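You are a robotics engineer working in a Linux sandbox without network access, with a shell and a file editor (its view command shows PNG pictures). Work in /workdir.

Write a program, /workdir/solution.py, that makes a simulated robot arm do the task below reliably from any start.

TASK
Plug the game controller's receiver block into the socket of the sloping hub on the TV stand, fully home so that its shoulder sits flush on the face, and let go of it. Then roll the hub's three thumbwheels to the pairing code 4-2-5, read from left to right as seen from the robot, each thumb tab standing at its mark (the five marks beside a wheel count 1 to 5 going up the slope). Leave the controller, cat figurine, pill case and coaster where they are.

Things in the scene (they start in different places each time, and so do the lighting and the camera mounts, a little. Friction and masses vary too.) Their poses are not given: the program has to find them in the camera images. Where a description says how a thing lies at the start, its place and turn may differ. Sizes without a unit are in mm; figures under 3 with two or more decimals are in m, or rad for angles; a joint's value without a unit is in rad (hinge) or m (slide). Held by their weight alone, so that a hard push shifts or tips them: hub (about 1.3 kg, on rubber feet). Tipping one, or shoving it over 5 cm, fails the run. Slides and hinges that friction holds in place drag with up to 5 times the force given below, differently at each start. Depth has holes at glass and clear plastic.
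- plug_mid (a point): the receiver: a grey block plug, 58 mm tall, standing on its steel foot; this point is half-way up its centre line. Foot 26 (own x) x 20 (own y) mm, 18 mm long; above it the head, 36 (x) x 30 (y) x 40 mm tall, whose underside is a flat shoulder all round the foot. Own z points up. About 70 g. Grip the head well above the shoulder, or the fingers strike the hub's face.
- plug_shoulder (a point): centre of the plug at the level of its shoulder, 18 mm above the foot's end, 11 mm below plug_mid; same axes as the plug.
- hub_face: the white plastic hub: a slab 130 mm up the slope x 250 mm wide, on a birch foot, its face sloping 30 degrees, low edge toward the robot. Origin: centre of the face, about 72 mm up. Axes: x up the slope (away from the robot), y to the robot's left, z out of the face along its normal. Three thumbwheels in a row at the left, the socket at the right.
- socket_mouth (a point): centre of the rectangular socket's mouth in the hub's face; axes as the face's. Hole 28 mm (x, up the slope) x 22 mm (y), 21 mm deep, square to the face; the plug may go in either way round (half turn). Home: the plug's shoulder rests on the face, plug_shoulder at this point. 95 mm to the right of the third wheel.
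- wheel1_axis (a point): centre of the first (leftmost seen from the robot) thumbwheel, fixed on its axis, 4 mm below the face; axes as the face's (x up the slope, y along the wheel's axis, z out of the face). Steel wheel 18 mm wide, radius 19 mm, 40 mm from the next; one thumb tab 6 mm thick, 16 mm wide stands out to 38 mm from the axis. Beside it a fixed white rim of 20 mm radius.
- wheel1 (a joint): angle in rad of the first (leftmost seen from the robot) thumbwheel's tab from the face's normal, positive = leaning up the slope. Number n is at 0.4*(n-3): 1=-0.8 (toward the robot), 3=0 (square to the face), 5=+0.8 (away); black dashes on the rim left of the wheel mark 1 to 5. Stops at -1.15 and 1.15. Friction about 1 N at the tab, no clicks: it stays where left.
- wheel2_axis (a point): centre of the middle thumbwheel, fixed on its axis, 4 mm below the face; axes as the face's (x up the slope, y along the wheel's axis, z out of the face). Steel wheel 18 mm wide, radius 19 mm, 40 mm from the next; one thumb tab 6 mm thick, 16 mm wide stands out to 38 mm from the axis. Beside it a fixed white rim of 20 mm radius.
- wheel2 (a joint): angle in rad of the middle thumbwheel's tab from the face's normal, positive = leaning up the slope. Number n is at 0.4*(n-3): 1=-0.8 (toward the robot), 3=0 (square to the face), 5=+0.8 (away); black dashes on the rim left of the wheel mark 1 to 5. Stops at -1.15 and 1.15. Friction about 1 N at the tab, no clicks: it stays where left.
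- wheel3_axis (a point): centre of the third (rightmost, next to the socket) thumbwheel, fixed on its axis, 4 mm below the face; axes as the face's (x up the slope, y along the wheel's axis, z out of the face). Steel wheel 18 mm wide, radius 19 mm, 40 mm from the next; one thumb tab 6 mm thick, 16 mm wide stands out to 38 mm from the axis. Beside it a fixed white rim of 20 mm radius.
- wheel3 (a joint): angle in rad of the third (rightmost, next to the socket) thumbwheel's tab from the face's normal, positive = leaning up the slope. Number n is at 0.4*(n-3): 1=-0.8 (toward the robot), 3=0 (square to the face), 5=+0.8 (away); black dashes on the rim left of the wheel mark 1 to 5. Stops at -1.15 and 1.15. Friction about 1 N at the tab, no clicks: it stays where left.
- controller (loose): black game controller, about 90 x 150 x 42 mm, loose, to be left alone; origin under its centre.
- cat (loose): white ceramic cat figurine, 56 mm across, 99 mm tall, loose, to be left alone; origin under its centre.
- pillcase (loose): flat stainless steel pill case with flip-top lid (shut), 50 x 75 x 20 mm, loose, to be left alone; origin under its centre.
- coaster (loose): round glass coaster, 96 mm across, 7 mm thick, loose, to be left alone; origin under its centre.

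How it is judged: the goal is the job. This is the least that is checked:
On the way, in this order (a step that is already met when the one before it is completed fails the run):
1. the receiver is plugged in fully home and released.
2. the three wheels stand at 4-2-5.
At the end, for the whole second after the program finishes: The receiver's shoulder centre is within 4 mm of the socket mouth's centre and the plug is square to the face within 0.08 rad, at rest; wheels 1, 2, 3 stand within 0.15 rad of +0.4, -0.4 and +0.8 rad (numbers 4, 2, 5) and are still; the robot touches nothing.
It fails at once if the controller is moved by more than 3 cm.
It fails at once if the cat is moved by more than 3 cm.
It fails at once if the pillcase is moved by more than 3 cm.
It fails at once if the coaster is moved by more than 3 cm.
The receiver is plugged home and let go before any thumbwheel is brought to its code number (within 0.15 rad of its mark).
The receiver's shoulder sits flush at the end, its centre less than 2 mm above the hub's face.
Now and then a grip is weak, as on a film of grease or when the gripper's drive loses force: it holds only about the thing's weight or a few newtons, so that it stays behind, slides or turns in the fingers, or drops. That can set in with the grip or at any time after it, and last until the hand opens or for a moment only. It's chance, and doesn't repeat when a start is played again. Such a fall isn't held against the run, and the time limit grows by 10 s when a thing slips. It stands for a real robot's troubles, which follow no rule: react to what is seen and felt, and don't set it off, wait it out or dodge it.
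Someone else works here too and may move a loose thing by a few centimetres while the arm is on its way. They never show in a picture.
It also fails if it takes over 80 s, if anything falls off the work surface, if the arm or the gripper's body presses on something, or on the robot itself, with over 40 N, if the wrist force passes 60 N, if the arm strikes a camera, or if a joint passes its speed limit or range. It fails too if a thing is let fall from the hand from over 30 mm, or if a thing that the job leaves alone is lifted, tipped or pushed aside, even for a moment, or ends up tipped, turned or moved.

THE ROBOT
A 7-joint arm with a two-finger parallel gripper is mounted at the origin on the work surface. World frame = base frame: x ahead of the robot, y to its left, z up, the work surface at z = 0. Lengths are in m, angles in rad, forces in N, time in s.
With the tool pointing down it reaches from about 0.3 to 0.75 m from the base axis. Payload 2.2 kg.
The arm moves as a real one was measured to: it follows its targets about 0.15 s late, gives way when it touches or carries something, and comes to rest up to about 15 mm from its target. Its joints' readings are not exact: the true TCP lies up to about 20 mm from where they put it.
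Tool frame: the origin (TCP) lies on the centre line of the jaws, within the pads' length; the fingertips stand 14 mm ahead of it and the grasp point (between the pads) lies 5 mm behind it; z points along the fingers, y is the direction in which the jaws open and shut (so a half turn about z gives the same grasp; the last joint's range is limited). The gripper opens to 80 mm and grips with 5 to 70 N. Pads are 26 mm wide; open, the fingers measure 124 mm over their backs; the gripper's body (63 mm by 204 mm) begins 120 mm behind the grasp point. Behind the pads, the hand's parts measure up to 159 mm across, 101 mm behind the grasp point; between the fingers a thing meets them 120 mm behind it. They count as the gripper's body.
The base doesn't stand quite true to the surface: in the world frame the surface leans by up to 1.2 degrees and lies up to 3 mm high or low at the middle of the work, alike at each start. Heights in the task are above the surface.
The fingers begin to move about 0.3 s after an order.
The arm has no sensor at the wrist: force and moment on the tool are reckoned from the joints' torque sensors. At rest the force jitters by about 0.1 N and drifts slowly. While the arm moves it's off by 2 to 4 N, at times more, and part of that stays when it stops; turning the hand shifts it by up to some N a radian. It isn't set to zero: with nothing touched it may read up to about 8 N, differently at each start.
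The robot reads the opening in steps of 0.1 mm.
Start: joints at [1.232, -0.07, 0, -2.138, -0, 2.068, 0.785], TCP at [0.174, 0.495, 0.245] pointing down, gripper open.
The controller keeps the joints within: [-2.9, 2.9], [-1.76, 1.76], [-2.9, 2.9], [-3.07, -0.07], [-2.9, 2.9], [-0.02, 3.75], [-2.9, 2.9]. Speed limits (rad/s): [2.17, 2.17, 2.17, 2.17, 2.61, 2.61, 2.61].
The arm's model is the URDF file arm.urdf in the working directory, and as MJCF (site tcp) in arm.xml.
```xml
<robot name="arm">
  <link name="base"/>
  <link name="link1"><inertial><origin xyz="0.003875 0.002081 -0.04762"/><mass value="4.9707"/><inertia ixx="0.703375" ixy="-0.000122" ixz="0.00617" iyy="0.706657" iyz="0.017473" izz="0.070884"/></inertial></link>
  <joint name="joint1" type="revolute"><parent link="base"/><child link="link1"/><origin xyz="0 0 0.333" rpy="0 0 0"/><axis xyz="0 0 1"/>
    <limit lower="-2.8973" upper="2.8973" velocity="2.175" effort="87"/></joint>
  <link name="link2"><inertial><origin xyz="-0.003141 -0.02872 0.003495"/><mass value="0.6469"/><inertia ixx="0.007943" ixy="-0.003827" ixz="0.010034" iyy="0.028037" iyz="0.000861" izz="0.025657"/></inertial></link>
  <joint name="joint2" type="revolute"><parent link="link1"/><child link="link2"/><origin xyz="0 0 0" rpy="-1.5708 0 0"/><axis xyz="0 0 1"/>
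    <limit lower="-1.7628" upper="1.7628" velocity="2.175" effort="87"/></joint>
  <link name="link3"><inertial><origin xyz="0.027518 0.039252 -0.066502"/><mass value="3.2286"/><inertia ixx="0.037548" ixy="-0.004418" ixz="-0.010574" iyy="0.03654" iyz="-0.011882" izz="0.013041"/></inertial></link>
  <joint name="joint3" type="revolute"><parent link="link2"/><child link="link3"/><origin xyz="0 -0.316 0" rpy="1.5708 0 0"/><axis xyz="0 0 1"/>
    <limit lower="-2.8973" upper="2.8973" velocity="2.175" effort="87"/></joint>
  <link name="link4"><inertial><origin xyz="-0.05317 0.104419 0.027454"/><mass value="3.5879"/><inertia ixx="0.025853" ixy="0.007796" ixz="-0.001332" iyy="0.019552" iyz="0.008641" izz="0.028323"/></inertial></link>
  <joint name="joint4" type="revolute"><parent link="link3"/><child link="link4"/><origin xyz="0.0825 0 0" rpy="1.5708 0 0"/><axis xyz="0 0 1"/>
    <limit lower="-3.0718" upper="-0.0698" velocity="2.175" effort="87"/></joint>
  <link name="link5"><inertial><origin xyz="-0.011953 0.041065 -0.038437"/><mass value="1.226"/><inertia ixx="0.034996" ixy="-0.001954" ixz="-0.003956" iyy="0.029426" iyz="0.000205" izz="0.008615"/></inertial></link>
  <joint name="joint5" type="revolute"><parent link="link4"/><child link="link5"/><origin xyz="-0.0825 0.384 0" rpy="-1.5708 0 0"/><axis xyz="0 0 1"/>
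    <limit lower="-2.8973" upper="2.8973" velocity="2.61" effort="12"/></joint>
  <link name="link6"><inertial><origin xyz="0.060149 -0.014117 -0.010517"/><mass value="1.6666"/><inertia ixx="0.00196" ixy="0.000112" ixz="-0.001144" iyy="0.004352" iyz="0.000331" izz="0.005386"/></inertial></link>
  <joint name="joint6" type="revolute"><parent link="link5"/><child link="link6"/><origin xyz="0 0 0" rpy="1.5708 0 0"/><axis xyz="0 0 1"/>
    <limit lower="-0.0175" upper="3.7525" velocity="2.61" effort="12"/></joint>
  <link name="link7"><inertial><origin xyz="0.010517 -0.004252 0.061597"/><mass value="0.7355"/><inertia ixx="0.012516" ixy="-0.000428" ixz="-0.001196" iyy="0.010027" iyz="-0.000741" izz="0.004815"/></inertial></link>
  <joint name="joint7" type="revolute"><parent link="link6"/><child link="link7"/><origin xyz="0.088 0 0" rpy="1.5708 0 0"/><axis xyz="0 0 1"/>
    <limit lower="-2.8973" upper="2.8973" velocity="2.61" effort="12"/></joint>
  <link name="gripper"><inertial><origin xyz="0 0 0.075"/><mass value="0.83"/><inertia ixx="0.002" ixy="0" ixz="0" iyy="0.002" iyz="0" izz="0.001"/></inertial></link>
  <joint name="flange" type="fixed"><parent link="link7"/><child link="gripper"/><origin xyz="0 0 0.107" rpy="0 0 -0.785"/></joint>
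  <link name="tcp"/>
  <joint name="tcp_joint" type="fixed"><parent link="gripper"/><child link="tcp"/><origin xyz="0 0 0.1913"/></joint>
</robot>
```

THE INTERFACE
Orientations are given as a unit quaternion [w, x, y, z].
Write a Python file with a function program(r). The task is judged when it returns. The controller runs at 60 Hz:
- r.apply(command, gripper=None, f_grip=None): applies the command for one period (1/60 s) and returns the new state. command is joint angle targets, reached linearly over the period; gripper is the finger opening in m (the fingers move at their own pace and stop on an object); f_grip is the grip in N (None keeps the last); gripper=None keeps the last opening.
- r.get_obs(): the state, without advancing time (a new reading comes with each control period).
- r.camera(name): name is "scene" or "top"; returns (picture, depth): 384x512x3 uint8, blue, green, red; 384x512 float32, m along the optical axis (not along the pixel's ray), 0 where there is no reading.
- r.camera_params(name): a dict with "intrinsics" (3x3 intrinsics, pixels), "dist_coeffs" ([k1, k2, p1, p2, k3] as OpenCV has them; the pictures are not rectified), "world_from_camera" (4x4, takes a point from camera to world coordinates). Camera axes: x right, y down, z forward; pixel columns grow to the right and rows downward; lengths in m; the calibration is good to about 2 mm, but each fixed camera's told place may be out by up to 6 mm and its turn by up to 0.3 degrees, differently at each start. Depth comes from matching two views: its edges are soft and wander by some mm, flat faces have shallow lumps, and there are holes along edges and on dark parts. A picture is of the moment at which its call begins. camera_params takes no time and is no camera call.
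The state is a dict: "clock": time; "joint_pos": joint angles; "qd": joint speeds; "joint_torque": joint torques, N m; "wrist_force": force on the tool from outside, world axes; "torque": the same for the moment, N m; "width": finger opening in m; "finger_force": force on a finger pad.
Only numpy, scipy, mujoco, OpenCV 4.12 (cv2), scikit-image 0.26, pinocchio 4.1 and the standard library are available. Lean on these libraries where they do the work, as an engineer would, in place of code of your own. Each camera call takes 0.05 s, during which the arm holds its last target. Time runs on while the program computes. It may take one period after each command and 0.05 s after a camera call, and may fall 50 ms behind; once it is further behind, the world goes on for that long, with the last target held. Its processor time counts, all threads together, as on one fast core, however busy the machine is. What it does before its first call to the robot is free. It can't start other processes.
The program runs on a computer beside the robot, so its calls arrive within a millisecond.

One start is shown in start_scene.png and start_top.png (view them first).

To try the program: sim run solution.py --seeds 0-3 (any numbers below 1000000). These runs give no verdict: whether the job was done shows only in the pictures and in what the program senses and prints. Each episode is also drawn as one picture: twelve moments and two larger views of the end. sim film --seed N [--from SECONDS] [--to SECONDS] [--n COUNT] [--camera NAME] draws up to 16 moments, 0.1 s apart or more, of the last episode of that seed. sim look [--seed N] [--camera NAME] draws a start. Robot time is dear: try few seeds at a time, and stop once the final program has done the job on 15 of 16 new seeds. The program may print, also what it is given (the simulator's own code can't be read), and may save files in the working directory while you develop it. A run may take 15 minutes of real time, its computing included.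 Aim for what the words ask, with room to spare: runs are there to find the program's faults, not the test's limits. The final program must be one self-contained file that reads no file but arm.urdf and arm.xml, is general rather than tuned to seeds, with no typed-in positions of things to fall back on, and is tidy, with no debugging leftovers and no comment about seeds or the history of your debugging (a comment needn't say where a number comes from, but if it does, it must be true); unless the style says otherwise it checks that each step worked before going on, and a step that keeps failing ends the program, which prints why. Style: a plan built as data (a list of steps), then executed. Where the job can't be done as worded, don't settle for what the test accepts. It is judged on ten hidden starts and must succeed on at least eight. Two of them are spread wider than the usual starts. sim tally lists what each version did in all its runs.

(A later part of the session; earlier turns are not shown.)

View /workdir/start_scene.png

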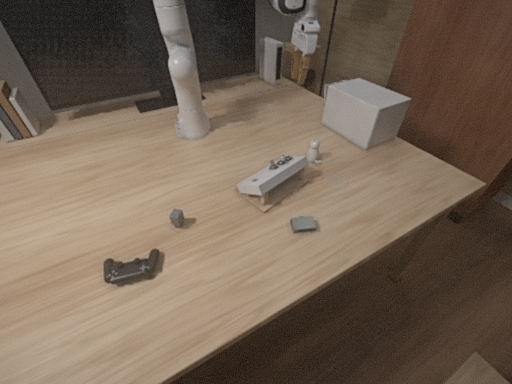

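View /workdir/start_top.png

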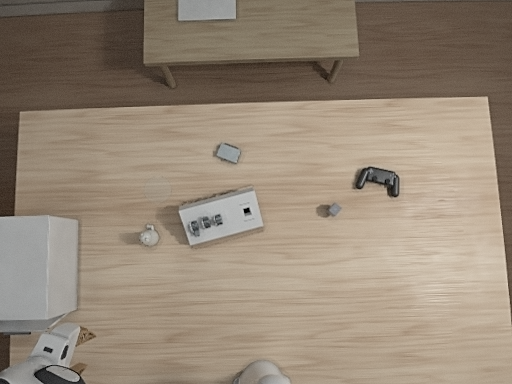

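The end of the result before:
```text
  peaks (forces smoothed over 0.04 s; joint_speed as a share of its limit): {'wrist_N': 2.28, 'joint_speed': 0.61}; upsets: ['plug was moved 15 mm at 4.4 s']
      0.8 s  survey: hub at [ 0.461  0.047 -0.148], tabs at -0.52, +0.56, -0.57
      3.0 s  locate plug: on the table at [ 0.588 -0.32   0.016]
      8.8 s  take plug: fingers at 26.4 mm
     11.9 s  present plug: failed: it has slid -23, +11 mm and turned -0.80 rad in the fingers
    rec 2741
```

```bash
cd /workdir && python dev/s1.py 2741 1 2 3 | cut -c1-250; python - <<'E'
import sys;sys.path.insert(0,'dev')
from rp import *
L=load('2741');l=L['looks'][2];b=at(L,2,'after');P=b.frame('plug');f=depth_support(b,P)
print(l['fits'][-1],f(P))
T=b.frame('hand');print(inv(T)@P)
for x in range(-24,25,6):print(x,np.array([f(pose((x*MM,y*MM,0))@P) for y in range(-24,25,6)]))
E
```

View /workdir/dev/a.png

```text
0 0.3 hand innov [0. 0. 0. 0. 0. 0.] hub [ 460.55   46.95 -147.93] [('plug', [19.0, 49.0]), ('plug', [23.0, 57.0]), ('plug', [19.0, 51.0]), ('plug', [23.0, 56.0]), ('plug', [27.0, 48.0]), ('plug', [37.0, 54.0])]
1 2.8 hand innov [ -8.59   1.12 -13.11 -10.1   26.82  15.08] hub [ 0.81  1.93 -0.73] [('plug', [21.0, 52.0]), ('plug', [21.0, 51.0]), ('plug', [33.0, 51.0]), ('plug', [41.0, 57.0]), ('plug', [19.0, 52.0]), ('plug', [24.0, 58.0])]
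     plug table [ 587.64 -319.45   17.99] [  0.28  -2.6   -0.01   0.42  -0.09 -50.71]
2 5.7 hand innov [-0.18  1.87 -0.35  7.09 -0.03 -0.1 ] hub [-0.16 -0.27 -0.08] [('hand', [43.0, 67.0]), ('hand', [43.0, 67.0]), ('plug', [15.0, 48.0])]
     plug table [ 587.26 -322.17   17.98] [ -0.09  -5.32  -0.02   0.7   -0.06 -77.99]
3 11.8 hand innov [-0.39  0.08 -0.19 -0.19 -0.77  1.64] hub [-0.2  -0.61  0.5 ] [('plug', [12.0, 25.0]), ('plug', [13.0, 28.0]), ('plug', [14.0, 24.0]), ('plug', [16.0, 29.0]), ('plug', [11.0, 26.0]), ('plug', [10.0, 26.0])]
     plug hand [-13.61  -0.03  36.67] [ 1.36 -0.03  0.97  0.05  4.01 -0.08]
({'plug': 2}, {'plug': array([15.4, 47.6])}) 0.39990890632910486
[[ 0.94  0.03 -0.34  0.01]
 [ 0.03 -1.   -0.01  0.  ]
 [-0.34 -0.   -0.94  0.07]
 [ 0.    0.    0.    1.  ]]
-24 [-0.06  0.15  0.45  0.64  0.38  0.04 -0.28 -0.59 -0.86]
-18 [-0.02  0.26  0.65  1.05  0.72  0.27 -0.14 -0.53 -0.82]
-12 [-0.01  0.36  0.76  1.19  0.81  0.24 -0.18 -0.54 -0.8 ]
-6 [-0.09  0.2   0.46  0.76  0.58  0.1  -0.27 -0.56 -0.78]
0 [-0.28 -0.05  0.16  0.36  0.4  -0.02 -0.35 -0.6  -0.77]
6 [-0.44 -0.27 -0.1   0.05  0.16 -0.15 -0.42 -0.62 -0.73]
12 [-0.57 -0.44 -0.31 -0.22 -0.13 -0.28 -0.5  -0.66 -0.71]
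18 [-0.65 -0.57 -0.49 -0.45 -0.4  -0.46 -0.63 -0.75 -0.77]
24 [-0.69 -0.67 -0.64 -0.62 -0.6  -0.63 -0.75 -0.81 -0.8 ]
```

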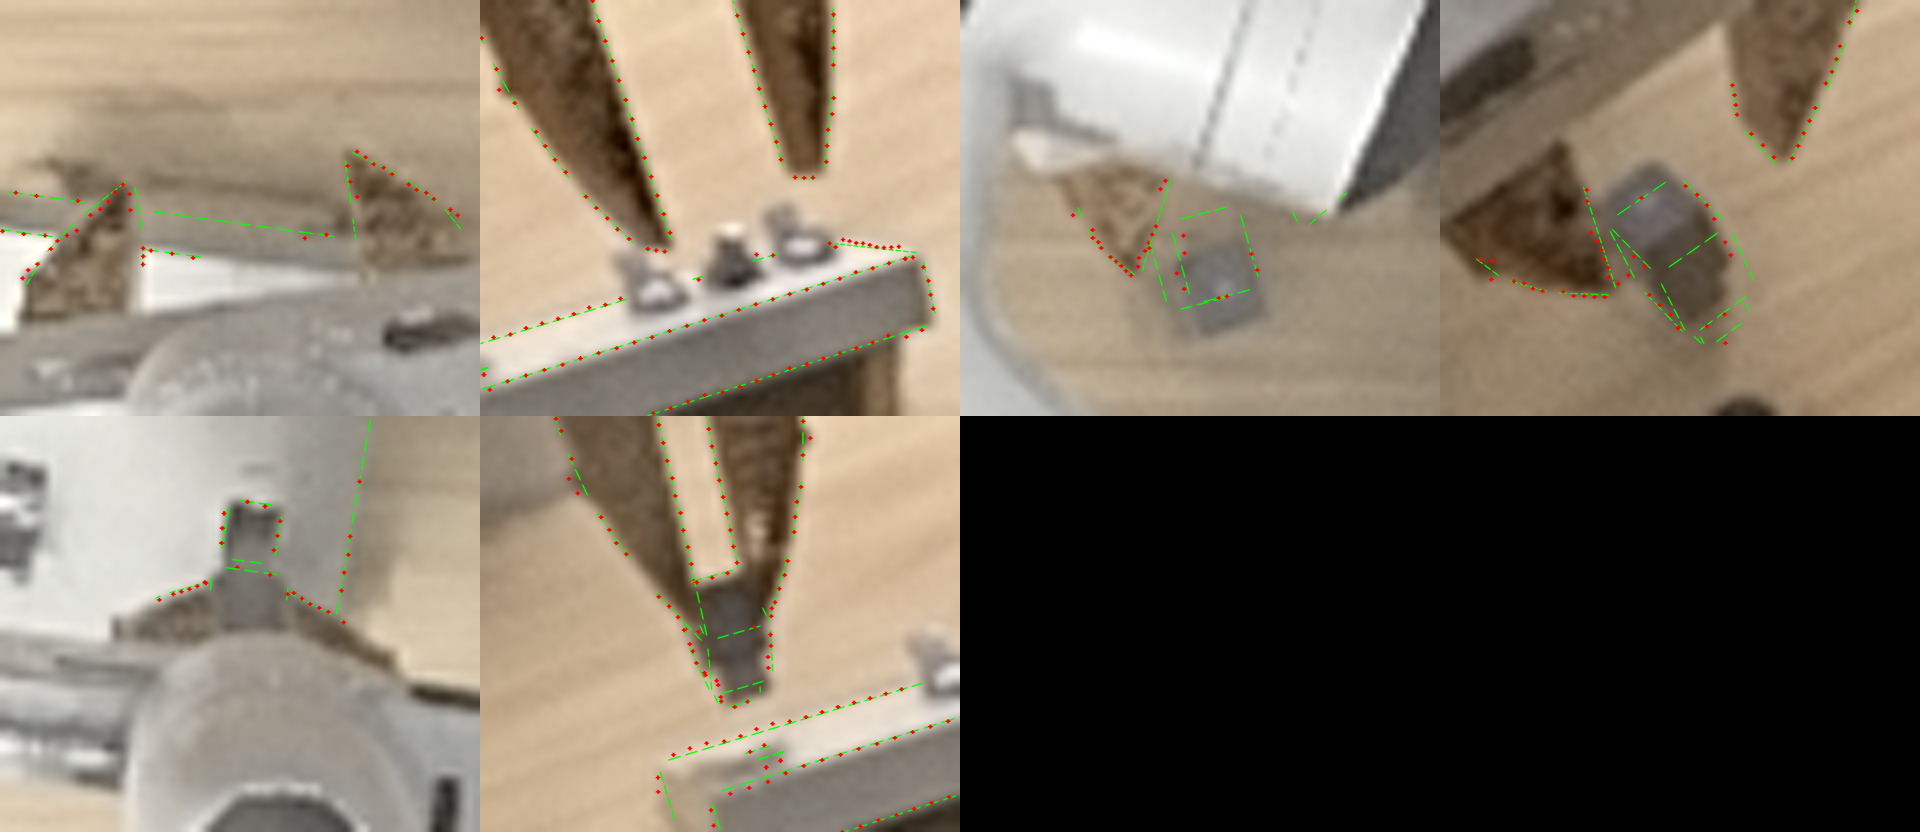

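```bash
cd /workdir && cat > /tmp/e.py <<'E'
import sys;sys.path.insert(0,'dev');from ed import *
between('''        before = belief.frame("plug")
        belief.loosen(Belief.PLUG, [1.5''','''        arm.move(tool @ pose((0, 0, -35''','''        if not self.plug_in_place():
            raise StepFailed("the plug has been moved")
        tool = belief.frame("plug") @ grasp.tool
''')
rep('''    def see_held_plug(self):''','''    def plug_in_place(self):
        """Correct the loose plug's pose a little; return whether edges and depth agree that it is there."""
        belief, before = self.belief, self.belief.frame("plug")
        belief.loosen(Belief.PLUG, [1.5 * MM, 1.5 * MM, 0, 0, 0, 0.03])
        match = belief.fit({"plug": 2})["plug"]
        plug = belief.frame("plug")
        support = depth_support(belief, plug)
        beside = max(support(pose((0.01 * np.cos(a), 0.01 * np.sin(a), 0)) @ plug) for a in np.arange(8) * np.pi / 4)
        hidden, shift = match[1] <= 8, np.linalg.norm((plug - before)[:3, 3])
        return (hidden or share(match) > 0.4) and support(plug) > max(beside - 0.15, -0.1) and shift < 6 * MM

    def see_held_plug(self):''')
rep("slips += product((-7, 7), range(-12, 13, 6), [0])","slips += product((-15, -7, 7, 15), range(-12, 13, 6), (-0.25, 0, 0.25))")
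rep("            return (corner - place) @ normal\n","            return (corner - place) @ normal + self.FELT_AT\n")
rep('''    TRAVEL_HEIGHT = 0.18''','''    FELT_AT = 0.6 * MM          # how far the fingertips have given by the time a touch is felt
    TRAVEL_HEIGHT = 0.18''')
rep('''["clock"] < 27''','''["clock"] < 29''')
done()
E
python /tmp/e.py; awk 'length>120{print FILENAME": "FNR": "length}' solution.py; cat > dev/s19.py <<'E'
from rp import *
for k in '2741 9570 4820 2783 9968 2852 8675 6381 653 1962 3985 2902 1 3305'.split():
    L=load(k)
    for i,l in enumerate(L['looks']):
        if 'after' in l and l['state'][2]=='table' and l['fits'][-1][0]=={'plug':2}:
            b=at(L,i);b.refit({'hand':3});j=Job.__new__(Job);j.belief=b;st=b.save();o=[]
            for d in ((0,0),(14,0),(-14,0),(0,14),(0,-14),(10,10),(-10,10)):
                b.restore(st);b.x[b.PLUG[:2]]+=np.array(d)*MM;o.append(int(j.plug_in_place()))
            print(k,i,l['fits'][-1][1]['plug'].round(),o)
L=load('2741');l=L['looks'][3];b=at(L,3,'after');b.put_plug('hand',nudged(l['state'][3],l['state'][0][Belief.PLUG]),[1e-3]*6)
class A:width=.028
j.belief=b;j.arm=A;j.grasp=Grasp(*l['grasp']);print(j.see_held_plug()*1e3);cv2.imwrite('dev/a.png',show(b,b.frame('hand')[:3,3]-(0,0,.015),(30,26),8))
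E
python dev/s19.py
```

```text
2741 2 [15. 48.] [0, 0, 1, 0, 0, 0, 0]
9570 2 [30. 42.] [1, 0, 0, 0, 0, 0, 0]
4820 2 [ 8. 43.] [0, 0, 0, 1, 0, 1, 0]
4820 4 [26. 41.] [1, 0, 0, 0, 0, 0, 0]
2783 2 [22. 31.] [1, 0, 0, 0, 0, 0, 0]
9968 2 [21. 32.] [1, 0, 0, 0, 0, 0, 0]
9968 5 [40. 83.] [1, 0, 0, 0, 0, 0, 0]
9968 6 [24. 41.] [1, 0, 0, 0, 0, 0, 0]
2852 2 [ 8. 27.] [0, 0, 0, 0, 0, 0, 0]
2852 4 [20. 30.] [1, 0, 0, 0, 0, 0, 0]
2852 7 [25. 34.] [1, 0, 0, 0, 0, 0, 0]
8675 2 [ 1. 28.] [0, 0, 0, 0, 0, 0, 0]
8675 4 [21. 34.] [1, 0, 0, 0, 0, 0, 0]
6381 2 [25. 37.] [1, 0, 0, 0, 0, 0, 0]
653 2 [24. 32.] [1, 0, 0, 0, 0, 0, 0]
1962 2 [ 5. 31.] [0, 0, 0, 0, 0, 0, 0]
1962 4 [25. 37.] [1, 0, 0, 0, 0, 0, 0]
3985 2 [22. 34.] [1, 0, 0, 0, 0, 0, 0]
2902 2 [22. 36.] [1, 0, 0, 0, 0, 0, 0]
1 2 [22. 34.] [1, 0, 0, 0, 0, 0, 0]
3305 2 [ 4. 27.] [0, 0, 0, 0, 0, 0, 0]
3305 4 [20. 32.] [1, 0, 0, 0, 0, 0, 0]
[ -7.7   -0.05   8.85   0.04 208.    -0.11]
```

View /workdir/dev/a.png

```bash
cd /workdir && python - <<'E'
import sys;sys.path.insert(0,'dev')
from rp import *
L=load('2741');l=L['looks'][3];b=at(L,3,'after');E=nudged(l['state'][3],l['state'][0][Belief.PLUG]);H=b.frame('hand');f=depth_support(b,H@E)
print(E[:3,3]*1e3)
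for t in np.arange(-.9,.7,.15):
    r=max((f(H@pose((x*MM,0,8*MM),(0,t,0))@pose((0,0,(z-8)*MM))@E),x,z) for x in range(-24,12,3) for z in range(-9,19,3));print('%.2f'%t,r)
E
```

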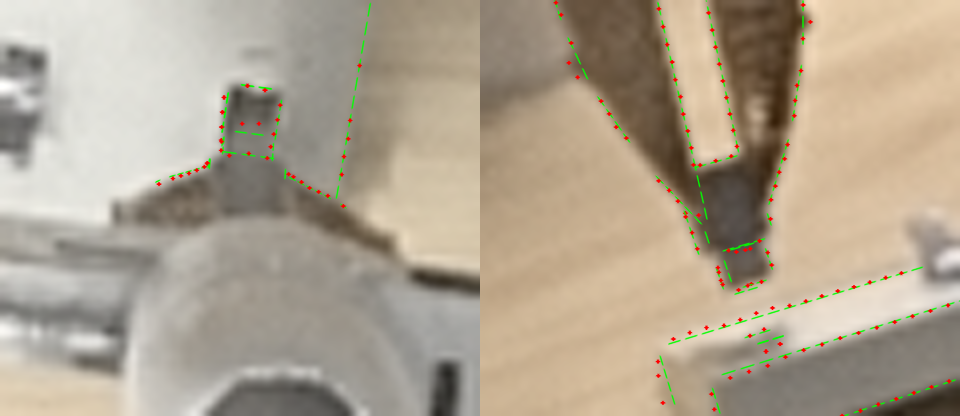

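```text
[ 9.43  0.   26.04]
-0.90 (np.float64(0.5549198707014129), 3, 15)
-0.75 (np.float64(0.5731623833257413), 3, 15)
-0.60 (np.float64(0.5672817210551007), 0, 12)
-0.45 (np.float64(0.5544557303569749), -3, 9)
-0.30 (np.float64(0.5741110384180848), -6, 9)
-0.15 (np.float64(0.6017779599726732), -9, 9)
0.00 (np.float64(0.6113509793401231), -12, 9)
0.15 (np.float64(0.6125662930081662), -15, 9)
0.30 (np.float64(0.6092239921944688), -18, 12)
0.45 (np.float64(0.5872510787930924), -21, 12)
0.60 (np.float64(0.5708035423046731), -24, 15)
```

```bash
cd /workdir && md5sum solution.py; sim run solution.py --seeds 400-403
```

```text
ee0d32817a2c7d0e86894ada78bd15ff  solution.py
seed 400: ran (48.7 s, 1.35 s of it while the program computed)
  peaks (forces smoothed over 0.04 s; joint_speed as a share of its limit): {'wrist_N': 10.48, 'joint_speed': 0.55}
  printed:
      0.7 s  survey: hub at [ 0.531  0.122 -0.07 ], tabs at -0.18, +0.58, -0.38
      3.0 s  locate plug: on the table at [ 0.537 -0.224  0.019]
      7.9 s  take plug: fingers at 27.9 mm
     10.8 s  present plug: it has slid +1, -0 mm and turned +0.01 rad in the fingers
     17.4 s  insert plug: 16.4 mm deep after 1.7 s of searching
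     19.0 s  release plug: done
     20.5 s  seat plug: shoulder +0.8 mm off the face, tilt 0.015 rad
     26.0 s  gauge fingertips: the hand is -2.0 mm higher and +5.3 mm further uphill than it was seen
     33.7 s  roll wheel 3: the tab was felt at its mark
     39.6 s  roll wheel 2: the tab was felt at its mark
     45.9 s  roll wheel 1: the tab was felt at its mark
     47.4 s  inspect: tabs at +0.44, -0.31, +0.84
    The plug is home and the code is set.
seed 401: ran (54.42 s, 1.33 s of it while the program computed)
  peaks (forces smoothed over 0.04 s; joint_speed as a share of its limit): {'wrist_N': 12.69, 'joint_speed': 0.71}; upsets: ['plug was moved 19 mm at 4.6 s']
  printed:
      0.6 s  survey: hub at [0.507 0.045 0.216], tabs at -0.46, +0.28, -0.02
      2.9 s  locate plug: on the table at [ 0.596 -0.364  0.019]
      5.7 s  take plug: failed: the plug has been moved
      8.6 s  locate plug: on the table at [ 0.605 -0.378  0.017]
     16.0 s  take plug: fingers at 27.9 mm
     19.9 s  present plug: it has slid -1, +1 mm and turned +0.00 rad in the fingers
     24.8 s  insert plug: 17.8 mm deep after 0.9 s of searching
     26.3 s  release plug: done
     27.8 s  seat plug: shoulder +0.9 mm off the face, tilt 0.021 rad
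     33.5 s  gauge fingertips: the hand is -1.2 mm higher and +3.1 mm further uphill than it was seen
     39.3 s  roll wheel 3: the tab was felt at its mark
     45.0 s  roll wheel 2: the tab was felt at its mark
     50.9 s  roll wheel 1: the tab was felt at its mark
     53.1 s  inspect: tabs at +0.31, -0.41, +0.67
    The plug is home and the code is set.
seed 402: ran (51.17 s, 1.3 s of it while the program computed)
  peaks (forces smoothed over 0.04 s; joint_speed as a share of its limit): {'wrist_N': 12.57, 'joint_speed': 0.6}; upsets: ['plug was moved 20 mm at 3.8 s']
  printed:
      0.6 s  survey: hub at [ 0.606  0.191 -0.114], tabs at -0.54, +0.54, +0.08
      3.0 s  locate plug: on the table at [ 0.506 -0.371  0.016]
      5.1 s  take plug: failed: the plug has been moved
      7.2 s  locate plug: on the table at [ 0.51  -0.351  0.016]
     11.9 s  take plug: fingers at 27.9 mm
     15.4 s  present plug: it has slid -0, -1 mm and turned +0.00 rad in the fingers
     20.2 s  insert plug: 17.0 mm deep after 0.8 s of searching
     21.8 s  release plug: done
     23.2 s  seat plug: shoulder +0.5 mm off the face, tilt 0.007 rad
     28.6 s  gauge fingertips: the hand is -1.8 mm higher and +1.5 mm further uphill than it was seen
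     35.6 s  roll wheel 3: the tab was felt at its mark
     42.6 s  roll wheel 2: the tab was felt at its mark
     48.3 s  roll wheel 1: the tab was felt at its mark
     49.9 s  inspect: tabs at +0.39, -0.48, +0.84
    The plug is home and the code is set.
seed 403: ran (65.33 s, 1.61 s of it while the program computed)
  peaks (forces smoothed over 0.04 s; joint_speed as a share of its limit): {'wrist_N': 12.05, 'joint_speed': 0.59}; upsets: ['plug was moved 28 mm at 3.5 s']
  printed:
      0.7 s  survey: hub at [0.602 0.046 0.238], tabs at -0.90, +0.26, -0.01
      2.7 s  locate plug: on the table at [ 0.517 -0.244  0.018]
      4.9 s  take plug: failed: the plug has been moved
      6.9 s  locate plug: on the table at [ 0.531 -0.22   0.018]
     11.7 s  take plug: fingers at 28.0 mm
     14.2 s  present plug: it has slid -1, +1 mm and turned +0.00 rad in the fingers
     18.6 s  insert plug: 17.2 mm deep after 0.0 s of searching
     20.1 s  release plug: done
     21.6 s  seat plug: shoulder -0.1 mm off the face, tilt 0.020 rad
     26.9 s  gauge fingertips: the hand is -1.4 mm higher and +1.5 mm further uphill than it was seen
     33.8 s  roll wheel 3: the tab was felt at its mark
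     39.9 s  roll wheel 2: the tab was felt at its mark
     47.6 s  roll wheel 1: failed: the tab was not felt at its mark; tabs at -0.90, -0.45, +0.83
     55.4 s  roll wheel 1: failed: the tab was not felt at its mark; tabs at -0.90, -0.44, +0.83
     62.6 s  roll wheel 1: the tab was felt at its mark
     64.0 s  inspect: tabs at +0.43, -0.44, +0.83
    The plug is home and the code is set.
seed 400 drawn, picture: /workdir/pics/film_59_400.png
seed 401 drawn, picture: /workdir/pics/film_59_401.png
seed 402 drawn, picture: /workdir/pics/film_59_402.png
seed 403 drawn, picture: /workdir/pics/film_59_403.png
4 run
```

```bash
cd /workdir && cat > dev/extra.py <<'E'
def _x(self):
    self.arm.jaws(0.0,wait=False);self.arm.swing(self.at_hub(SOCKET+(0,0,.085)),.18);self.arm.settle(3*MM);self.arm.jaws(0.0);self.look(hub=True)
PLAN=PLAN[:2]+[Step('x',_x),PLAN[7],PLAN[10]._replace(tries=1)]
E
cat solution.py dev/extra.py dev/tail.py > dev/rec_solution.py; sim film --seed 403 --from 41 --to 48 --n 16; sim run dev/rec_solution.py --seeds 403
```

```text
picture: /workdir/pics/part_8_403.png
seed 403: ran (19.43 s, 0.73 s of it while the program computed)
  peaks (forces smoothed over 0.04 s; joint_speed as a share of its limit): {'wrist_N': 5.13, 'joint_speed': 0.61}; upsets: ['plug was moved 28 mm at 3.6 s']
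  printed:
      0.6 s  survey: hub at [0.602 0.046 0.238], tabs at -0.90, +0.26, -0.01
      2.8 s  locate plug: on the table at [ 0.518 -0.244  0.019]
      4.8 s  x: done
     10.1 s  gauge fingertips: the hand is -1.7 mm higher and +0.9 mm further uphill than it was seen
     18.1 s  roll wheel 1: failed: the tab was not felt at its mark; tabs at -0.90, +0.27, +0.00
    Giving up: 'roll wheel 1' failed 1 times.
    rec 9279
seed 403 drawn, picture: /workdir/pics/film_60_403.png
1 run
```

```bash
cd /workdir && python dev/s3.py 9279 11 17 6; python dev/s1.py 9279 | cut -c1-130; python - <<'E'
import sys;sys.path.insert(0,'dev')
from rp import *
for lean in (.1,.26,.42):
  for way in (1,-1):
    print(lean,way,[(round(a,2),(pusher(a,way,lean)[[0,2],3]*1e3-(0,4)).round(1).tolist()) for a in way*np.array([-1.1,-.98,-.9,-.7,-.5,-.2])])
E
```

```text
11.06   [-35.5  86.6  63.4] err [-1.6  0.2 -0.1  1.6  2.9 -2.7] F [ 2.4  1.3 -1.4] w 0.5 0.0
11.16   [-44.6  89.3  64.4] err [-1.3  0.2  0.6  1.   2.9 -2.5] F [ 1.8  0.3 -1. ] w 0.5 0.0
11.26   [-47.7  90.1  64.9] err [-1.4  0.1  0.9  0.6  2.7 -1.7] F [ 1.3 -0.6 -2.6] w 0.5 0.0
11.36   [-48.   90.1  64.8] err [-1.5  0.1  0.8  0.6  2.9 -1.4] F [ 1.8  0.2 -2.1] w 0.5 0.0
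11.46   [-48.   90.1  64.7] err [-1.5  0.1  0.8  0.6  3.  -1.2] F [ 2.5  0.4 -1.7] w 0.5 0.0
11.56   [-48.4  90.1  63.5] err [-1.7  0.1  0.8  0.5  2.8 -1.3] F [ 1.7  0.1 -0.9] w 0.5 0.0
11.66   [-49.1  89.9  60.1] err [-1.9 -0.1  0.8  0.1  2.6 -1.4] F [1.1 0.8 0.3] w 0.5 0.0
11.76   [-49.8  89.7  54.2] err [-1.5 -0.3  0.8 -0.3  2.1 -1.4] F [1.1 0.3 0. ] w 0.5 0.0
11.86   [-50.6  89.5  46.5] err [-1.  -0.5  0.6 -0.8  1.6 -1.5] F [1.4 1.  0.2] w 0.5 0.0
11.96   [-51.6  89.3  38.4] err [-0.6 -0.7  0.3 -1.4  1.  -1.5] F [1.7 0.6 0.5] w 0.5 0.0
12.06   [-52.6  89.2  31. ] err [-0.3 -0.8 -0.1 -1.7  0.4 -1.4] F [ 1.3  0.5 -0.3] w 0.5 0.0
12.16   [-53.2  89.4  25.8] err [ 0.1 -0.6 -0.3 -1.6 -0.5 -0.9] F [1.2 0.5 0.4] w 0.5 0.0
12.26   [-53.4  89.6  23.2] err [ 0.4 -0.4 -0.3 -1.4 -1.1 -0.8] F [ 1.4  1.  -0.9] w 0.5 0.0
12.36   [-53.5  89.6  22.7] err [ 0.4 -0.4 -0.2 -1.4 -0.9 -0.9] F [ 2.   1.1 -1.3] w 0.5 0.0
12.46   [-52.9  89.6  22.8] err [ 1.1 -0.4 -0.1 -1.4 -1.9 -1. ] F [ 0.9  1.1 -1.7] w 0.5 0.0
12.66   [-52.9  89.6  22.8] err [ 1.1 -0.4 -0.1 -1.4 -1.9 -0.9] F [ 0.2  1.2 -1.6] w 0.5 0.0
12.76   [-52.8  89.7  22.8] err [ 1.2 -0.3 -0.  -1.3 -2.  -1. ] F [-0.5  1.1 -1.1] w 0.5 0.0
12.86   [-51.   89.8  23. ] err [ 2.6 -0.2  0.1 -1.2 -4.5 -0.8] F [ 0.7  1.  -0.3] w 0.5 0.0
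12.96   [-48.4  89.7  23.3] err [ 4.3 -0.3  0.5 -1.3 -8.2 -0.8] F [ 1.2  1.  -0.5] w 0.5 0.0
13.06   [-47.7  89.8  23.4] err [ 3.4 -0.2  0.4 -1.2 -7.8 -0.9] F [ 0.   0.8 -1.1] w 0.5 0.0
13.16   [-46.8  89.8  23.5] err [ 2.1 -0.2 -0.1 -1.  -6.7 -0.8] F [-1.1  0.3 -0.6] w 0.5 0.0
13.26   [-44.8  89.9  24.1] err [ 1.5 -0.1 -0.8 -0.8 -5.3 -0.9] F [ 0.3  1.2 -1.8] w 0.5 0.0
13.36   [-43.   90.   25.4] err [ 0.2  0.  -1.2 -0.3 -0.8 -0.9] F [-1.   0.7 -2.5] w 0.5 0.6
13.46   [-42.3  90.2  27.5] err [-2.   0.2 -1.3  0.1  4.5 -0.9] F [-0.6  1.6 -3.7] w 0.5 1.0
13.56   [-41.2  90.3  30.2] err [-3.8  0.3 -1.2  0.5  8.1 -0.9] F [-2.1 -0.3 -2.7] w 0.5 1.5
13.66   [-39.8  90.5  32.9] err [-5.4  0.5 -1.1  0.9 11.5 -0.9] F [-3.6  0.3 -4.1] w 0.5 1.9
13.76   [-37.2  90.6  35.7] err [-5.9  0.6 -0.5  1.3 12.8 -0.8] F [-3.   0.7 -1.7] w 0.5 2.0
13.86   [-26.4  90.5  39.5] err [ 1.5  0.5  1.4  1.2 -3.7 -0.8] F [ 0.6  1.4 -1.1] w 0.5 0.0
13.96   [-16.   90.6  42.4] err [  8.2   0.6   2.8   1.4 -16.1  -0.7] F [ 1.3  1.9 -1.1] w 0.5 0.0
14.06   [-15.2  90.8  42.8] err [ 5.2  0.7  2.1  1.9 -9.5 -0.5] F [-0.3  1.6 -1.1] w 0.5 0.0
14.16   [-16.7  90.9  42. ] err [-0.1  0.9  0.6  2.2 -1.2  0.9] F [ 2.1  0.6 -1.2] w 0.5 0.0
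14.26   [-13.9  90.8  41.4] err [-1.2  0.8 -0.4  2.2 -1.   2.6] F [ 0.7 -0.  -1.1] w 0.5 0.0
14.36   [-8.8 90.5 41.7] err [ 0.6  0.5 -0.2  1.9 -3.1  3.3] F [ 0.1  0.9 -0.7] w 0.5 0.0
14.46   [-5.1 90.1 42.2] err [ 1.9  0.1  0.4  1.7 -3.1  3.3] F [ 0.4  1.4 -2.3] w 0.5 0.0
14.56   [-4.  90.  42.3] err [ 1.3  0.   0.6  1.7 -1.6  3.5] F [-0.7  0.5 -2. ] w 0.5 0.0
14.66   [-4.2 90.1 41.9] err [ 0.1  0.1  0.4  1.6 -0.6  3.1] F [-0.4  0.5 -1.8] w 0.5 0.0
14.76   [-4.6 90.1 41.6] err [-0.6  0.   0.1  1.3  0.3  2. ] F [ 1.7  1.8 -0.9] w 0.5 0.0
14.86   [-4.7 90.1 41.6] err [-0.7  0.1  0.   1.2  0.4  1.4] F [ 1.9  1.2 -1. ] w 0.5 0.0
14.96   [-4.6 90.1 41.6] err [-0.6  0.1  0.1  1.1  0.3  1.2] F [ 1.6  1.  -1. ] w 0.5 0.0
15.06   [-3.4 90.  41.6] err [ 0.3  0.   0.2  0.8 -1.2  1.1] F [ 2.2  0.8 -0. ] w 0.5 0.0
15.16   [-2.  90.  41.4] err [ 0.9 -0.   0.3  0.6 -1.4  0.9] F [1.2 1.  0. ] w 0.5 0.0
15.26   [-1.2 90.  40.9] err [ 0.7  0.   0.1  0.7 -0.8  0.9] F [ 1.2  0.9 -1.1] w 0.5 0.0
15.36   [-1.3 89.9 40.5] err [ 0.1 -0.1 -0.2  0.6 -0.1  0.7] F [ 1.7  0.1 -1.4] w 0.5 0.0
15.46   [-1.4 89.9 40.4] err [-0.1 -0.1 -0.3  0.6  0.   0.7] F [ 2.   0.6 -0.6] w 0.5 0.0
15.66   [-1.3 90.2 40.4] err [-0.1  0.1 -0.2  0.7 -0.1  1. ] F [ 1.9  0.1 -0.9] w 0.5 0.0
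15.76   [-1.1 90.2 40.5] err [ 0.2  0.  -0.2  0.7 -0.4  1. ] F [ 1.3  0.3 -0.5] w 0.5 0.0
15.86   [-0.7 90.2 40.7] err [ 0.8  0.1 -0.   0.7 -1.5  1. ] F [ 0.8  0.3 -0.2] w 0.5 0.0
15.96   [-1.8 90.2 41.3] err [ 1.8  0.  -0.4  0.5 -3.4  1. ] F [1.6 1.9 0.6] w 0.5 0.0
16.06   [-5.5 90.1 42.1] err [ 1.6  0.  -1.   0.4 -1.9  1. ] F [ 1.8  0.2 -2.3] w 0.5 0.0
16.16   [-7.7 90.1 42.5] err [ 0.5  0.  -1.2  0.4  0.5  0.9] F [ 1.5  0.6 -2.1] w 0.5 0.0
16.26   [-6.8 90.2 43.3] err [ 1.5  0.  -0.4  0.4 -1.6  1.1] F [ 1.4  0.8 -1.9] w 0.5 0.0
16.36   [-4.6 90.1 45.1] err [ 3.6  0.   1.   0.4 -6.2  1.1] F [ 0.4  1.2 -2. ] w 0.5 0.0
16.46   [-1.1 90.3 50.5] err [  6.    0.1   1.5   0.5 -13.4   1.3] F [ 0.1  0.2 -2.4] w 0.5 0.0
16.56   [-1.6 90.6 58.2] err [ 3.9  0.4  0.   1.  -9.3  1.3] F [ 2.3  0.7 -1.4] w 0.5 0.0
16.66   [-4.3 90.8 62.1] err [ 0.4  0.6 -1.3  1.3 -2.   1.3] F [ 3.7  1.5 -1.4] w 0.5 0.0
16.76   [-4.5 90.6 63.3] err [ 0.1  0.5 -0.7  1.2 -1.6  1.1] F [ 1.7  1.9 -0.7] w 0.5 0.0
16.86   [-3.6 90.2 64.2] err [ 1.   0.1  0.2  0.8 -3.7  0.4] F [ 1.5  1.1 -1. ] w 0.5 0.0
16.96   [-8.1 87.1 65.8] err [-2.1 -1.7  0.2 -2.1  2.1 -3.7] F [ 3.7  2.2 -2.4] w 0.5 0.0
0 0.3 hand innov [0. 0. 0. 0. 0. 0.] hub [602.44  45.86 237.61] [('plug', [38.0, 56.0]), ('plug', [38.0, 57.0]), ('plug', [31.0, 5
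1 2.5 hand innov [ -8.46  -1.22 -12.82 -15.16  23.39  17.74] hub [ 1.29  2.87 -0.8 ] [('plug', [39.0, 57.0]), ('plug', [40.0, 57.0
     plug table [ 517.59 -244.16   17.94] [   1.7    -0.84   -0.06    0.38   -0.09 -241.21]
2 4.8 hand innov [-0.1   0.92  1.98  0.53 -1.06  0.37] hub [-0.59 -0.09 -1.74] [('hub', [140.0, 225.0]), ('hand', [27.0, 57.0]), (
     plug table [ 517.18 -244.12   17.95] [   1.29   -0.8    -0.05    0.38   -0.08 -241.31]
3 12.6 hand innov [0. 0. 0. 0. 0. 0.] hub [0. 0. 0.] [('hub', [151.0, 223.0]), ('hub', [154.0, 223.0])]
     plug table [ 517.29 -244.27   17.95] [   1.4    -0.95   -0.05    0.38   -0.08 -241.28]
4 15.6 hand innov [0. 0. 0. 0. 0. 0.] hub [ 0.02 -0.13  0.13] [('hub', [145.0, 217.0]), ('hub', [145.0, 217.0])]
     plug table [ 517.29 -244.27   17.95] [   1.4    -0.95   -0.05    0.38   -0.08 -241.28]
5 17.9 hand innov [0. 0. 0. 0. 0. 0.] hub [0. 0. 0.] [('hub', [166.0, 239.0])]
     plug table [ 517.29 -244.27   17.95] [   1.4    -0.95   -0.05    0.38   -0.08 -241.28]
0.1 1 [(np.float64(-1.1), [-47.5, 18.8]), (np.float64(-0.98), [-45.6, 21.9]), (np.float64(-0.9), [-44.0, 24.5]), (np.float64(-0.7), [-39.1, 30.4]), (np.float64(-0.5), [-33.2, 35.2]), (np.float64(-0.2), [-22.8, 39.9])]
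0.1 -1 [(np.float64(1.1), [49.1, 19.0]), (np.float64(0.98), [46.8, 19.3]), (np.float64(0.9), [45.2, 21.9]), (np.float64(0.7), [40.3, 27.8]), (np.float64(0.5), [34.4, 32.6]), (np.float64(0.2), [24.0, 37.3])]
0.26 1 [(np.float64(-1.1), [-46.1, 20.4]), (np.float64(-0.98), [-44.3, 23.8]), (np.float64(-0.9), [-42.7, 26.4]), (np.float64(-0.7), [-37.8, 32.3]), (np.float64(-0.5), [-31.9, 37.1]), (np.float64(-0.2), [-21.5, 41.8])]
0.26 -1 [(np.float64(1.1), [51.3, 20.5]), (np.float64(0.98), [48.2, 20.5]), (np.float64(0.9), [45.9, 20.5]), (np.float64(0.7), [40.9, 25.6]), (np.float64(0.5), [35.0, 30.4]), (np.float64(0.2), [25.1, 35.0])]
0.42 1 [(np.float64(-1.1), [-44.4, 21.8]), (np.float64(-0.98), [-42.7, 25.5]), (np.float64(-0.9), [-41.1, 28.1]), (np.float64(-0.7), [-36.2, 33.9]), (np.float64(-0.5), [-30.3, 38.7]), (np.float64(-0.2), [-19.9, 43.4])]
0.42 -1 [(np.float64(1.1), [52.7, 17.8]), (np.float64(0.98), [50.6, 21.7]), (np.float64(0.9), [47.9, 21.8]), (np.float64(0.7), [41.1, 23.3]), (np.float64(0.5), [35.2, 28.1]), (np.float64(0.2), [26.4, 32.1])]
```

```bash
cd /workdir && cat > /tmp/e.py <<'E'
import sys;sys.path.insert(0,'dev');from ed import *
rep('''    for tips in TAB_REACH * cos + TAB_HALF * sin - np.arange(8, 0, -0.25) * MM:''','''    overlap = 8 - 12 * min(sin, 0)      # mm; a tab that leans toward the fingers is slow to start rising with them
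    for tips in TAB_REACH * cos + TAB_HALF * sin - np.arange(overlap, 0, -0.25) * MM:''')
rep("if lowest > 3.5 * MM","if lowest > 4 * MM")
done()
E
python /tmp/e.py; python - <<'E'
import sys;sys.path.insert(0,'dev')
from rp import *
for lean in (.1,.42):
  for way in (1,-1):
    print(lean,way,[(float(round(a,2)),(pusher(a,way,lean)[[0,2],3]*1e3-(0,4)).round(1).tolist()) for a in way*np.array([-1.1,-.98,-.9,-.7,-.5,-.2,0,.4,.9])])
E
cat solution.py dev/extra.py dev/tail.py > dev/rec_solution.py; sim run dev/rec_solution.py --seeds 403;  python dev/s3.py 9279 12.5 17 8
```

```text
0.1 1 [(-1.1, [-47.4, 19.4]), (-0.98, [-45.8, 19.4]), (-0.9, [-44.5, 19.5]), (-0.7, [-40.0, 21.8]), (-0.5, [-33.9, 28.4]), (-0.2, [-23.2, 36.4]), (0.0, [-15.5, 40.1]), (0.4, [-2.8, 39.7]), (0.9, [10.2, 32.3])]
0.1 -1 [(1.1, [49.2, 19.4]), (0.98, [46.8, 19.3]), (0.9, [44.9, 19.3]), (0.7, [39.6, 21.1]), (0.5, [33.9, 27.9]), (0.2, [23.9, 36.1]), (-0.0, [17.3, 38.6]), (-0.4, [5.8, 36.4]), (-0.9, [-13.2, 34.3])]
0.42 1 [(-1.1, [-44.2, 22.3]), (-0.98, [-44.1, 22.2]), (-0.9, [-43.7, 22.2]), (-0.7, [-40.6, 24.0]), (-0.5, [-34.2, 30.0]), (-0.2, [-22.8, 37.1]), (0.0, [-14.4, 40.3]), (0.4, [2.5, 42.7]), (0.9, [14.7, 34.4])]
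0.42 -1 [(1.1, [52.8, 18.0]), (0.98, [50.8, 22.0]), (0.9, [48.1, 22.2]), (0.7, [40.6, 22.1]), (0.5, [34.8, 27.2]), (0.2, [26.4, 32.1]), (-0.0, [20.6, 32.7]), (-0.4, [8.4, 32.9]), (-0.9, [-9.5, 28.8])]
seed 403: ran (18.3 s, 0.67 s of it while the program computed)
  peaks (forces smoothed over 0.04 s; joint_speed as a share of its limit): {'wrist_N': 6.04, 'joint_speed': 0.61}; upsets: ['plug was moved 28 mm at 3.8 s']
  printed:
      0.8 s  survey: hub at [0.602 0.046 0.238], tabs at -0.90, +0.26, -0.01
      2.9 s  locate plug: on the table at [ 0.517 -0.244  0.018]
      5.0 s  x: done
     10.2 s  gauge fingertips: the hand is -1.5 mm higher and +0.8 mm further uphill than it was seen
     17.0 s  roll wheel 1: the tab was felt at its mark
    The plug is home and the code is set.
    rec 9279
seed 403 drawn, picture: /workdir/pics/film_61_403.png
1 run
12.68   [-53.6  89.6  20.2] err [ 0.9 -0.4  0.  -1.2 -1.5 -1. ] F [ 0.7  1.2 -1. ] w 0.5 0.0
12.82   [-53.5  89.7  20.2] err [ 0.9 -0.3  0.  -1.2 -1.6 -1. ] F [ 0.2  1.5 -0.7] w 0.5 0.0
12.95   [-50.7  89.6  20.5] err [ 3.3 -0.4  0.4 -1.3 -5.6 -1.1] F [ 1.2  1.2 -0.5] w 0.5 0.0
13.08   [-48.1  89.6  20.8] err [ 4.3 -0.4  0.6 -1.2 -8.6 -1.1] F [ 0.2  0.3 -1.1] w 0.5 0.0
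13.22   [-47.8  89.7  20.6] err [ 1.7 -0.3  0.3 -1.  -5.2 -1. ] F [-0.2  0.7 -1.1] w 0.5 0.0
13.35   [-44.   89.8  21.1] err [ 1.5 -0.2 -0.2 -0.7 -5.5 -0.9] F [-1.   0.9 -1.9] w 0.5 0.7
13.48   [-43.5  90.   21.5] err [-2.6 -0.  -1.6 -0.1  5.2 -1.2] F [-1.4  1.1 -2.8] w 0.5 1.2
13.62   [-42.5  90.2  23.5] err [-5.8  0.2 -2.5  0.5 12.2 -1.2] F [-3.3 -0.  -4.4] w 0.5 2.1
13.75   [-39.   90.3  27.4] err [-6.4  0.3 -1.9  0.9 13.6 -1.1] F [-4.2 -0.9 -2.1] w 0.5 2.8
13.88   [-32.4  90.2  32.9] err [-3.9  0.2  0.4  1.   8.7 -1.4] F [-3.7  0.4 -1.5] w 0.5 2.6
14.02   [-23.9  90.1  37.3] err [ 0.2  0.1  1.9  1.1 -0.3 -0.6] F [-4.2  0.  -2.3] w 0.5 1.8
14.15   [-18.6  90.2  38.8] err [ 0.8  0.2  0.9  1.3 -2.   1.3] F [-2.1 -0.6 -2.4] w 0.5 1.7
14.28   [-15.   90.2  39.7] err [-0.5  0.2 -0.   1.5 -0.1  2.9] F [-3.  -0.7 -2.2] w 0.5 1.7
14.42   [-10.9  90.3  40.8] err [-0.8  0.3 -0.1  1.8  1.3  3.8] F [-4.  -0.1 -2. ] w 0.5 1.8
14.55   [-7.6 90.5 41.6] err [-0.9  0.5  0.1  2.1  2.4  3.9] F [-4.  -0.3 -3.2] w 0.5 1.9
14.68   [-5.9 90.6 41.7] err [-1.2  0.6  0.1  1.8  2.7  2.5] F [-3.9  0.5 -2.6] w 0.5 1.9
14.82   [-5.2 90.6 41.5] err [-1.2  0.6 -0.   1.6  2.1  1.8] F [-2.3  1.5 -2.1] w 0.5 1.8
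14.95   [-5.2 90.5 41.5] err [-1.2  0.5  0.   1.6  2.1  1.6] F [-2.2  1.4 -2. ] w 0.5 1.8
15.08   [-5.2 90.5 41.5] err [-1.3  0.5  0.   1.4  2.1  1.2] F [-2.1  1.7 -1.8] w 0.5 1.9
15.22   [-3.6 90.5 41.4] err [-0.2  0.5  0.2  1.1  0.3  1.1] F [-3.7  1.6 -2. ] w 0.5 2.0
15.35   [-1.9 90.4 41. ] err [0.2 0.4 0.2 1.  0.5 0.9] F [-3.2  0.6 -2. ] w 0.5 2.0
15.48   [-0.5 90.4 40.6] err [0.2 0.4 0.4 1.  0.2 0.9] F [-3.   1.1  0.1] w 0.5 2.0
15.62   [ 0.3 90.4 40.4] err [-0.   0.4  0.4  1.  -0.2  0.8] F [-3.9  0.7 -0.8] w 0.5 2.0
15.75   [ 0.5 90.3 40.2] err [-0.2  0.3  0.5  1.  -0.3  0.8] F [-3.6  1.1 -0.7] w 0.5 2.0
15.98   [ 0.5 90.4 40.2] err [-0.2  0.3  0.5  1.  -0.3  0.8] F [-3.9  1.6 -0.2] w 0.5 2.0
16.12   [ 0.3 90.4 40. ] err [-0.5  0.4  0.3  1.   0.2  0.8] F [-2.7  1.2  0.1] w 0.5 1.7
16.25   [-0.7 90.3 40.2] err [-0.1  0.3 -0.2  0.8 -0.4  0.6] F [ 0.1  1.  -1.2] w 0.5 0.2
16.38   [-2.3 90.3 41.1] err [ 2.7  0.3 -1.1  0.7 -3.7  0.7] F [ 1.3  1.  -0.5] w 0.5 0.0
16.52   [-3.9 90.3 41.4] err [ 2.3  0.3 -1.3  0.7 -2.1  0.8] F [ 0.3  0.3 -1.3] w 0.5 0.0
16.65   [-2.5 90.3 42.8] err [ 3.8  0.3 -0.   0.7 -5.4  0.9] F [ 2.   1.2 -1.5] w 0.5 0.0
16.78   [ 0.6 90.3 49.2] err [  5.8   0.3   1.1   0.6 -12.9   0.9] F [ 0.5  1.1 -2.1] w 0.5 0.0
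16.92   [-0.7 90.  59.7] err [ 2.2 -0.1 -0.6  0.5 -6.3  1.2] F [ 2.2  0.5 -1.8] w 0.5 0.0
```

```bash
cd /workdir && md5sum solution.py; sim run solution.py --seeds 500-503
```

```text
b0dc024212fe5a719760002eb504519a  solution.py
seed 500: ran (50.5 s, 1.47 s of it while the program computed)
  peaks (forces smoothed over 0.04 s; joint_speed as a share of its limit): {'wrist_N': 11.64, 'joint_speed': 0.59}; upsets: ['plug was moved 22 mm at 3.9 s']
  printed:
      0.8 s  survey: hub at [ 0.649 -0.002 -0.053], tabs at -0.54, +0.31, -0.39
      2.9 s  locate plug: on the table at [ 0.509 -0.238  0.021]
      5.1 s  take plug: failed: the plug has been moved
      7.0 s  locate plug: on the table at [ 0.524 -0.254  0.02 ]
     11.8 s  take plug: fingers at 27.9 mm
     14.3 s  present plug: it has slid -1, +1 mm and turned -0.00 rad in the fingers
     19.3 s  insert plug: 18.8 mm deep after 0.8 s of searching
     20.9 s  release plug: done
     22.3 s  seat plug: shoulder -0.0 mm off the face, tilt 0.020 rad
     27.7 s  gauge fingertips: the hand is +0.2 mm higher and +2.7 mm further uphill than it was seen
     34.4 s  roll wheel 3: the tab was felt at its mark
     41.0 s  roll wheel 2: the tab was felt at its mark
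     47.7 s  roll wheel 1: the tab was felt at its mark
     49.2 s  inspect: tabs at +0.35, -0.22, +0.82
    The plug is home and the code is set.
seed 501: ran (27.18 s, 1.1 s of it while the program computed)
  peaks (forces smoothed over 0.04 s; joint_speed as a share of its limit): {'wrist_N': 21.72, 'joint_speed': 0.51}
  printed:
      0.8 s  survey: hub at [0.484 0.173 0.036], tabs at -0.83, +0.63, -0.28
      3.1 s  locate plug: on the table at [ 0.498 -0.349  0.015]
      8.1 s  take plug: fingers at 28.0 mm
     11.7 s  present plug: it has slid -1, -1 mm and turned +0.02 rad in the fingers
     18.4 s  insert plug: 16.0 mm deep after 2.0 s of searching
     19.9 s  release plug: done
     21.4 s  seat plug: shoulder -0.0 mm off the face, tilt 0.015 rad
     22.6 s  gauge fingertips: failed: the hand met something on its way
     22.9 s  gauge fingertips: failed: the hand met something on its way
     25.2 s  gauge fingertips: failed: the hub was not felt where it is seen
     25.9 s  gauge fingertips: failed: the hand met something on its way
    Giving up: 'gauge fingertips' failed 4 times.
seed 502: ran (53.75 s, 1.38 s of it while the program computed)
  peaks (forces smoothed over 0.04 s; joint_speed as a share of its limit): {'wrist_N': 12.97, 'joint_speed': 0.61}; upsets: ['plug was moved 20 mm at 4.1 s']
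  printed:
      0.8 s  survey: hub at [ 0.585  0.06  -0.014], tabs at -0.40, +0.44, -0.58
      3.1 s  locate plug: on the table at [ 0.588 -0.386  0.017]
      5.4 s  take plug: failed: the plug has been moved
      7.9 s  locate plug: on the table at [ 0.588 -0.406  0.017]
     13.4 s  take plug: fingers at 27.9 mm
     16.6 s  present plug: it has slid +3, +1 mm and turned +0.00 rad in the fingers
     21.6 s  insert plug: 19.2 mm deep after 0.9 s of searching
     23.2 s  release plug: done
     24.6 s  seat plug: shoulder +0.4 mm off the face, tilt 0.008 rad
     30.2 s  gauge fingertips: the hand is +1.1 mm higher and +4.2 mm further uphill than it was seen
     37.1 s  roll wheel 3: the tab was felt at its mark
     44.0 s  roll wheel 2: the tab was felt at its mark
     50.7 s  roll wheel 1: the tab was felt at its mark
     52.5 s  inspect: tabs at +0.40, -0.45, +0.78
    The plug is home and the code is set.
seed 503: ran (45.88 s, 1.19 s of it while the program computed)
  peaks (forces smoothed over 0.04 s; joint_speed as a share of its limit): {'wrist_N': 11.64, 'joint_speed': 0.6}
  printed:
      0.7 s  survey: hub at [ 0.573 -0.101  0.005], tabs at -0.11, +0.58, -0.42
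      2.8 s  locate plug: on the table at [ 0.635 -0.282  0.016]
      7.9 s  take plug: fingers at 27.9 mm
     10.7 s  present plug: it has slid -1, -1 mm and turned -0.01 rad in the fingers
     15.8 s  insert plug: 18.5 mm deep after 0.9 s of searching
     17.3 s  release plug: done
     18.8 s  seat plug: shoulder +0.4 mm off the face, tilt 0.008 rad
     24.2 s  gauge fingertips: the hand is -1.1 mm higher and +1.7 mm further uphill than it was seen
     30.8 s  roll wheel 3: the tab was felt at its mark
     37.8 s  roll wheel 2: the tab was felt at its mark
     43.1 s  roll wheel 1: the tab was felt at its mark
     44.6 s  inspect: tabs at +0.39, -0.50, +0.81
    The plug is home and the code is set.
seed 500 drawn, picture: /workdir/pics/film_65_500.png
seed 501 drawn, picture: /workdir/pics/film_65_501.png
seed 502 drawn, picture: /workdir/pics/film_65_502.png
seed 503 drawn, picture: /workdir/pics/film_65_503.png
4 run
```

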